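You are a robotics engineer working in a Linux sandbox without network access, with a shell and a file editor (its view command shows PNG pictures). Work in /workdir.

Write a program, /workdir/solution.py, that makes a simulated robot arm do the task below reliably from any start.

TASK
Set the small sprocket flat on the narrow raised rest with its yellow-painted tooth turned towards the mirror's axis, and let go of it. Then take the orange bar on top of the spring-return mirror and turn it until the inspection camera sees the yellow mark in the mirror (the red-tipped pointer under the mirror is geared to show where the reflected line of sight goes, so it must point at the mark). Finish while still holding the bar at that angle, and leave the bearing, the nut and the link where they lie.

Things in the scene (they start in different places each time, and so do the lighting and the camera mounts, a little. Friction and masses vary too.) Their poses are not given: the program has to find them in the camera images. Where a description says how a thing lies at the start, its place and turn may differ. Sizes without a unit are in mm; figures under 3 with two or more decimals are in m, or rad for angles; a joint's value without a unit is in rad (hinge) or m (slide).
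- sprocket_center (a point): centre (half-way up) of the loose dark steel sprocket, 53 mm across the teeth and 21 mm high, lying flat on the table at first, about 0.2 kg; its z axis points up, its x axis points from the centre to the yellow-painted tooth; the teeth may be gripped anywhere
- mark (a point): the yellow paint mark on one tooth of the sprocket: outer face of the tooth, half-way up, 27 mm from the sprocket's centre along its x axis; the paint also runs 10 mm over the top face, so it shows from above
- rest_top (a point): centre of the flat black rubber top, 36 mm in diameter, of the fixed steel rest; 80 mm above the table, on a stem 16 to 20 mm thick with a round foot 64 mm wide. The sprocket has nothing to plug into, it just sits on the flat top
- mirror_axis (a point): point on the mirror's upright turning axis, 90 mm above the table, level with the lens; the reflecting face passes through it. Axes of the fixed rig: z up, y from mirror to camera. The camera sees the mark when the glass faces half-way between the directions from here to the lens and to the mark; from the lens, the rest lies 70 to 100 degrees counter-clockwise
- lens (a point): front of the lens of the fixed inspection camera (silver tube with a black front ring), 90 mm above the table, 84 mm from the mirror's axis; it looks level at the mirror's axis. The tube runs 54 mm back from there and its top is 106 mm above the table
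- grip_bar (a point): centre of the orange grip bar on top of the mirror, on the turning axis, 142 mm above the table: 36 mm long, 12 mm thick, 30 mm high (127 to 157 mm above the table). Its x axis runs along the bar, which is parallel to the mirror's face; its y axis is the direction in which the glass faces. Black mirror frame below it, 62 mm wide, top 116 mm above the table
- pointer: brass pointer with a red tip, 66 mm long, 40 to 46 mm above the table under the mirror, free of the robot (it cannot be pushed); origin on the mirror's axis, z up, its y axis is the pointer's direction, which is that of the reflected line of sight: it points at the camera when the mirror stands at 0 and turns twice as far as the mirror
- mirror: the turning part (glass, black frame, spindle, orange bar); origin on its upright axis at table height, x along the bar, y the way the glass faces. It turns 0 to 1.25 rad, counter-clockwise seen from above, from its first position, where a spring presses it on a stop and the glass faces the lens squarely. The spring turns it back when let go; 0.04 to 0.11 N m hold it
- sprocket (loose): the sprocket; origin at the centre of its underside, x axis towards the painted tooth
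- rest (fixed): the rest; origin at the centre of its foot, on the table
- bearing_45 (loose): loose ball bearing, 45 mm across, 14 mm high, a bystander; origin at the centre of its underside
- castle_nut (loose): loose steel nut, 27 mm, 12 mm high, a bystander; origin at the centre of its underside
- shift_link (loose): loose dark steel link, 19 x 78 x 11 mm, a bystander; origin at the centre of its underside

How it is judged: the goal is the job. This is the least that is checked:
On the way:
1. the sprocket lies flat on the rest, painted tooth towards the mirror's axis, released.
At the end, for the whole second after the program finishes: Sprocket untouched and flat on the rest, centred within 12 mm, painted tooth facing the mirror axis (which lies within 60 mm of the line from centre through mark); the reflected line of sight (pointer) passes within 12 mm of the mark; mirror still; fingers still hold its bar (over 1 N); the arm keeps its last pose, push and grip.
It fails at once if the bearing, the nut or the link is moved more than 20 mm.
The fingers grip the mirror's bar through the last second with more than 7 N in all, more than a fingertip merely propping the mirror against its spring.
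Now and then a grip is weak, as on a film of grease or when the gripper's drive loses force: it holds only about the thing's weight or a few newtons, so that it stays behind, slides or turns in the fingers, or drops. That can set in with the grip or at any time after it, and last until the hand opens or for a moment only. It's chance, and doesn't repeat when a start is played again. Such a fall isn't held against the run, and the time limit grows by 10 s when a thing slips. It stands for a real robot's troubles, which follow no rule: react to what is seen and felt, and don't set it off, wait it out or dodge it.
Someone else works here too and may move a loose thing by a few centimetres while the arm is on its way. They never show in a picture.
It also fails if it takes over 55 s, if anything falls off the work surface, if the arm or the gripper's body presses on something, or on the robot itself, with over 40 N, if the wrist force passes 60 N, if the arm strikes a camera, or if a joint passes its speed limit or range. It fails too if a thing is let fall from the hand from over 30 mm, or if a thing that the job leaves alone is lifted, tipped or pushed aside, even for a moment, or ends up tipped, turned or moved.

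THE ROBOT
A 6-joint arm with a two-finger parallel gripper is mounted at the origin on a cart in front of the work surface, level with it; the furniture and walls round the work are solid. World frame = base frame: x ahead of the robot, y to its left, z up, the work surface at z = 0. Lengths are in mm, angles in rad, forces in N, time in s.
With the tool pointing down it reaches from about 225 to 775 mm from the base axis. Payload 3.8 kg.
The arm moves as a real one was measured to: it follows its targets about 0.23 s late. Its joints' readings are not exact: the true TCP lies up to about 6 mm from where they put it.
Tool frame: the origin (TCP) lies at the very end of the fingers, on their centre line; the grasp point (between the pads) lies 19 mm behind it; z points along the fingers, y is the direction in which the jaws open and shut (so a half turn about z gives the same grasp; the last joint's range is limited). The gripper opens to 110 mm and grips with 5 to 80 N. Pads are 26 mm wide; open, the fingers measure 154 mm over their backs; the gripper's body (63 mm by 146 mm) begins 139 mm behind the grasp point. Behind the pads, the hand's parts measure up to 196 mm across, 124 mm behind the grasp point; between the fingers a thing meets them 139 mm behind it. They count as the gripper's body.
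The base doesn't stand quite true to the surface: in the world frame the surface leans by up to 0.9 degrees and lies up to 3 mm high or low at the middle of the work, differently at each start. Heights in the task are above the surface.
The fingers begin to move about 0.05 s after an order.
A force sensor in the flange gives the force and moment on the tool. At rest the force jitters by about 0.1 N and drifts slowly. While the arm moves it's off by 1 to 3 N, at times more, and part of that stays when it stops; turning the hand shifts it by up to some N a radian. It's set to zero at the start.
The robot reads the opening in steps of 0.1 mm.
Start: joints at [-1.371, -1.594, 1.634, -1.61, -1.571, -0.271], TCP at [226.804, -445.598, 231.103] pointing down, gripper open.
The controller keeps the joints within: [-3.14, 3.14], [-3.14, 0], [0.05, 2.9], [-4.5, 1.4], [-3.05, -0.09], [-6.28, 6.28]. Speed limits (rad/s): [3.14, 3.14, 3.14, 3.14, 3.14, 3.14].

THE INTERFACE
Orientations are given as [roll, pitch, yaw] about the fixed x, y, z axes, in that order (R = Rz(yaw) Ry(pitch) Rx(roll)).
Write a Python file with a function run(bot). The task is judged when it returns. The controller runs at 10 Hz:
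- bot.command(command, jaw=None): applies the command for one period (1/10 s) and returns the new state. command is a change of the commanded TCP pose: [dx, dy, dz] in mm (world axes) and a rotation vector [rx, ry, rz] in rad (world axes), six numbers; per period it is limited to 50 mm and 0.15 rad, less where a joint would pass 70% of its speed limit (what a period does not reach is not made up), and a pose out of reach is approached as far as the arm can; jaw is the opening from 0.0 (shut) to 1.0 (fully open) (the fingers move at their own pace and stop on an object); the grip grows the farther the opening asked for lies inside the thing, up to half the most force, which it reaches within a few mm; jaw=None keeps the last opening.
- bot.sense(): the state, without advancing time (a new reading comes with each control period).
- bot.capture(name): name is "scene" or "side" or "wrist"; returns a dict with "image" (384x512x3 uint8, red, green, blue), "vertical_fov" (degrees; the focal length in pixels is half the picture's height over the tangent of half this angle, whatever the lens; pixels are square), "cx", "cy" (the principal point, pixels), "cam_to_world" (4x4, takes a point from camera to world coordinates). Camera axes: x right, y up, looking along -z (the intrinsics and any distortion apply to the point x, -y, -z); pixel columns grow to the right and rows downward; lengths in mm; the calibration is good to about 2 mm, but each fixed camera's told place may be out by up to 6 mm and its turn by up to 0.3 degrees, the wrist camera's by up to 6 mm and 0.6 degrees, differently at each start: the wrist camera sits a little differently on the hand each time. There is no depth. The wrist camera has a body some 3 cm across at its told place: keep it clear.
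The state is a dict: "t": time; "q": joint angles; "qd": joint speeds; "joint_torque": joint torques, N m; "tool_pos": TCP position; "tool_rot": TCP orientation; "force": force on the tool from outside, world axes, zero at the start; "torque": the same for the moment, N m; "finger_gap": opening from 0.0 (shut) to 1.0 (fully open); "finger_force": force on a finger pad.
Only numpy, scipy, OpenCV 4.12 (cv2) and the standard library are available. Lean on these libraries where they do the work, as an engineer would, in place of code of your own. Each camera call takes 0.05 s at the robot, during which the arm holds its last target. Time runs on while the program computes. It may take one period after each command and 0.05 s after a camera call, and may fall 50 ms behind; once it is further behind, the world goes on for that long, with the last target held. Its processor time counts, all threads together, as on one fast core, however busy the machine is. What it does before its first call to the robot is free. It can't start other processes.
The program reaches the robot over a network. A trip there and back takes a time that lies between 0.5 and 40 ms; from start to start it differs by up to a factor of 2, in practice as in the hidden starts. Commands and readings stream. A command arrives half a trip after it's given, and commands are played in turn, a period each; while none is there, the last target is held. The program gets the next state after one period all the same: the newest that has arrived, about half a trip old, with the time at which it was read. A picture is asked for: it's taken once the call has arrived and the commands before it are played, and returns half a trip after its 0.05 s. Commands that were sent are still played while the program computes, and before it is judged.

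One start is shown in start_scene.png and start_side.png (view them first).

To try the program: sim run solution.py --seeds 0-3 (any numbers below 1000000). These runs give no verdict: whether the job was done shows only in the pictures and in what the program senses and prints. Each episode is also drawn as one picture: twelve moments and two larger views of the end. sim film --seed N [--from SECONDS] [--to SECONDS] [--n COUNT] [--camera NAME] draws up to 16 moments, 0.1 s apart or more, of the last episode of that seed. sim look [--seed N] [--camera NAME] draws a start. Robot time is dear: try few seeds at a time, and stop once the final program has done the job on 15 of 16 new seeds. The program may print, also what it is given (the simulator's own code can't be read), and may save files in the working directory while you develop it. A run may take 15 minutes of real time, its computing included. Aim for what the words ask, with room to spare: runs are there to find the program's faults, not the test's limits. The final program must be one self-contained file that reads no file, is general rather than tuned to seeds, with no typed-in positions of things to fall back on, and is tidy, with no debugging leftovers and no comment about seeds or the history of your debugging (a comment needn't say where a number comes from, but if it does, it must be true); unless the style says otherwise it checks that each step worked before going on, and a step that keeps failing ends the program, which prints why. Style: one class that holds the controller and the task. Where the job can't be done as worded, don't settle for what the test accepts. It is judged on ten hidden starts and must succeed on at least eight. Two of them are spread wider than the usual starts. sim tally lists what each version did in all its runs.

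View /workdir/start_scene.png

View /workdir/start_side.png

```bash
cd /workdir; ls -la; sim --help; sim run --help; sim look --help; sim film --help; nproc; python3 -c "import cv2,scipy,numpy;print(cv2.__version__,scipy.__version__,numpy.__version__)"
```

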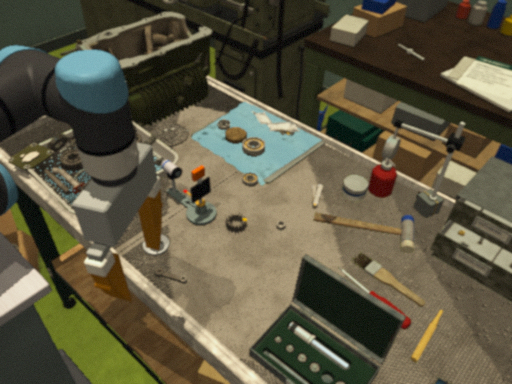

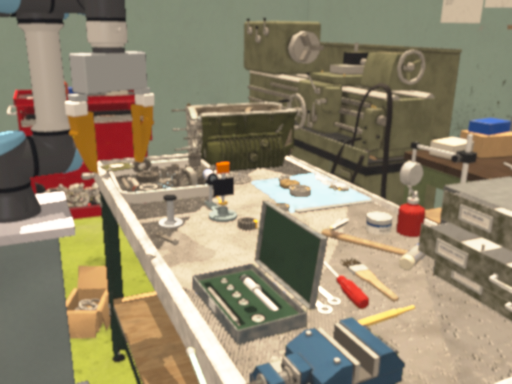

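```text
total 612
drwxr-xr-x  3 agent agent   4096 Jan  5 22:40 .
drwxr-xr-x 23 root  root    4096 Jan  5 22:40 ..
drwxr-xr-x  2 agent agent   4096 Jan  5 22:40 pics
-rw-r--r--  1 agent agent 353861 Jan  1  1970 start_scene.png
-rw-r--r--  1 agent agent 255820 Jan  1  1970 start_side.png
usage: sim [-h] {run,look,film,tally} ...

positional arguments:
  {run,look,film,tally}

options:
  -h, --help            show this help message and exit
usage: sim run [-h] [--seeds SEEDS] [--film] program

positional arguments:
  program

options:
  -h, --help     show this help message and exit
  --seeds SEEDS
  --film
usage: sim look [-h] [--seed SEED] [--camera CAMERA]

options:
  -h, --help       show this help message and exit
  --seed SEED
  --camera CAMERA
usage: sim film [-h] [--seed SEED] [--from START] [--to STOP] [--n N]
                [--camera CAMERA]

options:
  -h, --help       show this help message and exit
  --seed SEED
  --from START
  --to STOP
  --n N
  --camera CAMERA
4
4.12.0 1.16.1 2.3.5
```

```bash
cd /workdir; for s in 0 1 2 3 4 5; do sim look --seed $s; done; sim look --seed 0 --camera wrist; ls pics
```

```text
picture: /workdir/pics/look_1.png
picture: /workdir/pics/look_2.png
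picture: /workdir/pics/look_3.png
picture: /workdir/pics/look_4.png
picture: /workdir/pics/look_5.png
picture: /workdir/pics/look_6.png
picture: /workdir/pics/look_7.png
look_1.png
look_2.png
look_3.png
look_4.png
look_5.png
look_6.png
look_7.png
```

```bash
cd /workdir; python3 -c "
import cv2,numpy as np
im=[cv2.imread(f'pics/look_{i}.png') for i in range(1,8)]
print([i.shape for i in im])
cv2.imwrite('m.png',np.vstack([np.hstack(im[:3]),np.hstack(im[3:6])]))"
```

View /workdir/m.png

View /workdir/pics/look_7.png

```text
[(384, 512, 3), (384, 512, 3), (384, 512, 3), (384, 512, 3), (384, 512, 3), (384, 512, 3), (384, 512, 3)]
```

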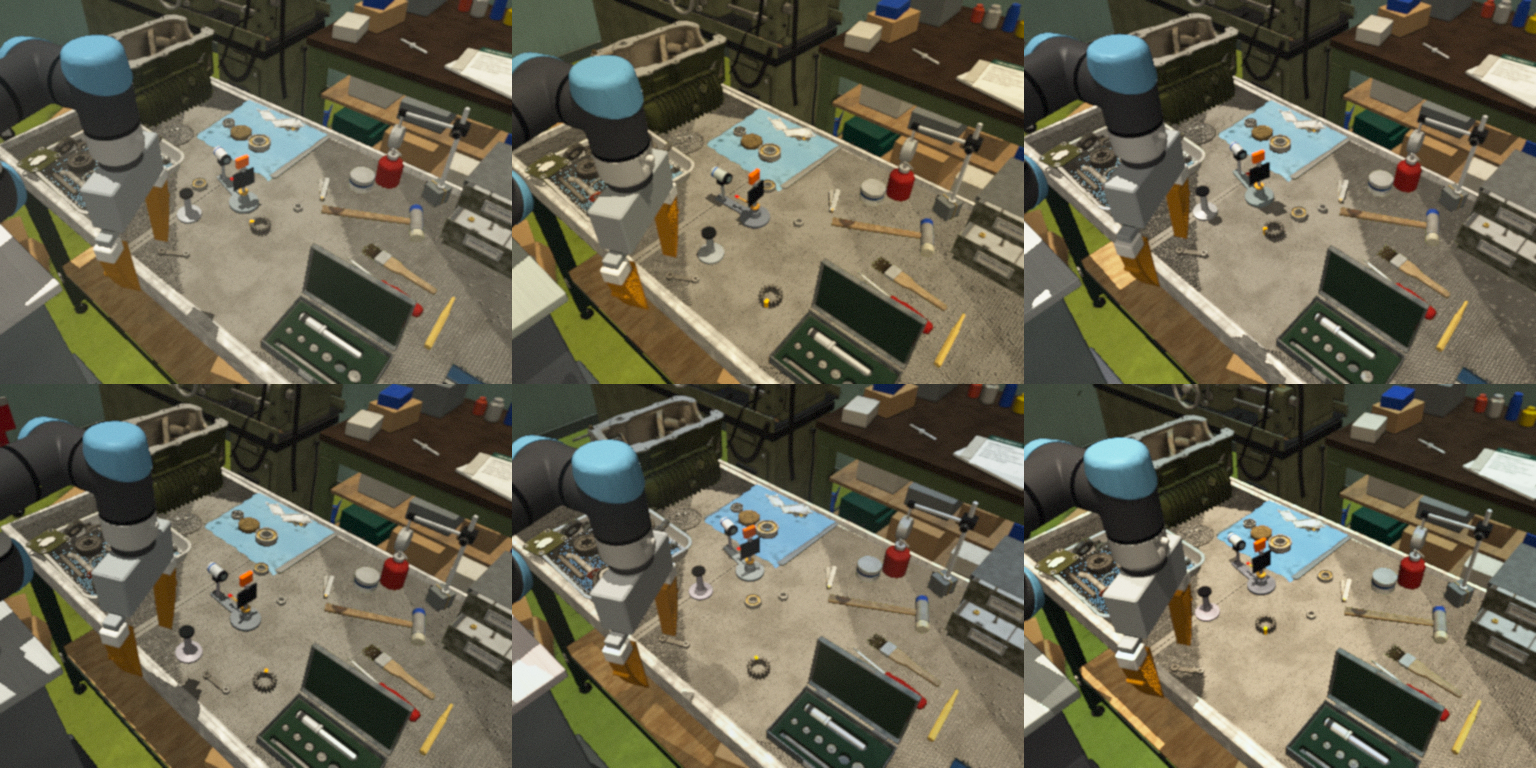

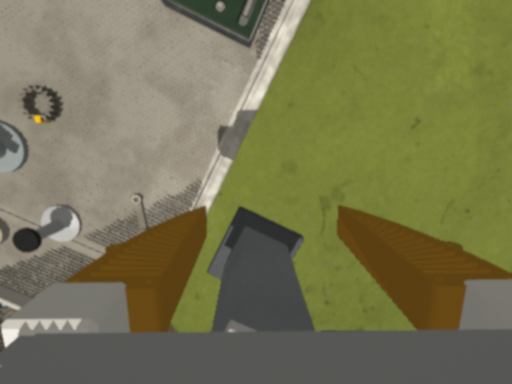

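```bash
cd /workdir; mkdir -p d; cat > e0.py <<'E'
import numpy as np, pickle
np.set_printoptions(precision=3,suppress=True)
def run(bot):
    s=bot.sense(); print(s)
    o={}
    for n in ("scene","side","wrist"):
        c=bot.capture(n); o[n]=c
        print(n,{k:v for k,v in c.items() if k!='image'})
    pickle.dump((s,o),open('d/e0.pkl','wb'))
E
sim run e0.py --seeds 0
```

```text
seed 0: ran (1.47 s)
  peaks (forces smoothed over 0.04 s; joint_speed as a share of its limit): {'wrist_N': 0.05, 'joint_speed': 0.0}
  printed:
    {'t': 0.0, 'q': array([-1.371, -1.594,  1.634, -1.61 , -1.571, -0.271]), 'qd': array([ 0.001, -0.001, -0.002, -0.   , -0.001, -0.   ]), 'joint_torque': array([ -0.156, -23.284, -24.572,  -2.829,  -0.011,   0.004]), 'tool_pos': array([ 226.797, -445.593,  231.1  ]), 'tool_rot': array([-3.142, -0.   ,  2.042]), 'force': array([0., 0., 0.]), 'torque': array([-0.   , -0.001,  0.   ]), 'finger_force': 0.0, 'finger_gap': 1.000180995475113}
    scene {'vertical_fov': 45.028986155848216, 'cx': 249.65618137870635, 'cy': 190.52313721876274, 'cam_to_world': array([[   0.664,    0.514,   -0.543,  -29.458],
           [  -0.747,    0.425,   -0.512, -936.174],
           [  -0.032,    0.745,    0.666,  857.121],
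           [   0.   ,    0.   ,    0.   ,    1.   ]])}
    side {'vertical_fov': 41.79515669486782, 'cx': 249.71027894919862, 'cy': 190.99193480738688, 'cam_to_world': array([[    0.894,     0.144,    -0.425,    34.175],
           [   -0.448,     0.23 ,    -0.864, -1491.435],
           [   -0.027,     0.963,     0.27 ,   465.727],
           [    0.   ,     0.   ,     0.   ,     1.   ]])}
    wrist {'vertical_fov': 70.34130436706879, 'cx': 252.39767981835462, 'cy': 189.86089892825223, 'cam_to_world': array([[  -0.892,    0.443,    0.095,  271.105],
           [  -0.453,   -0.872,   -0.188, -501.559],
           [   0.   ,   -0.21 ,    0.978,  452.571],
           [   0.   ,    0.   ,    0.   ,    1.   ]])}
1 run
```

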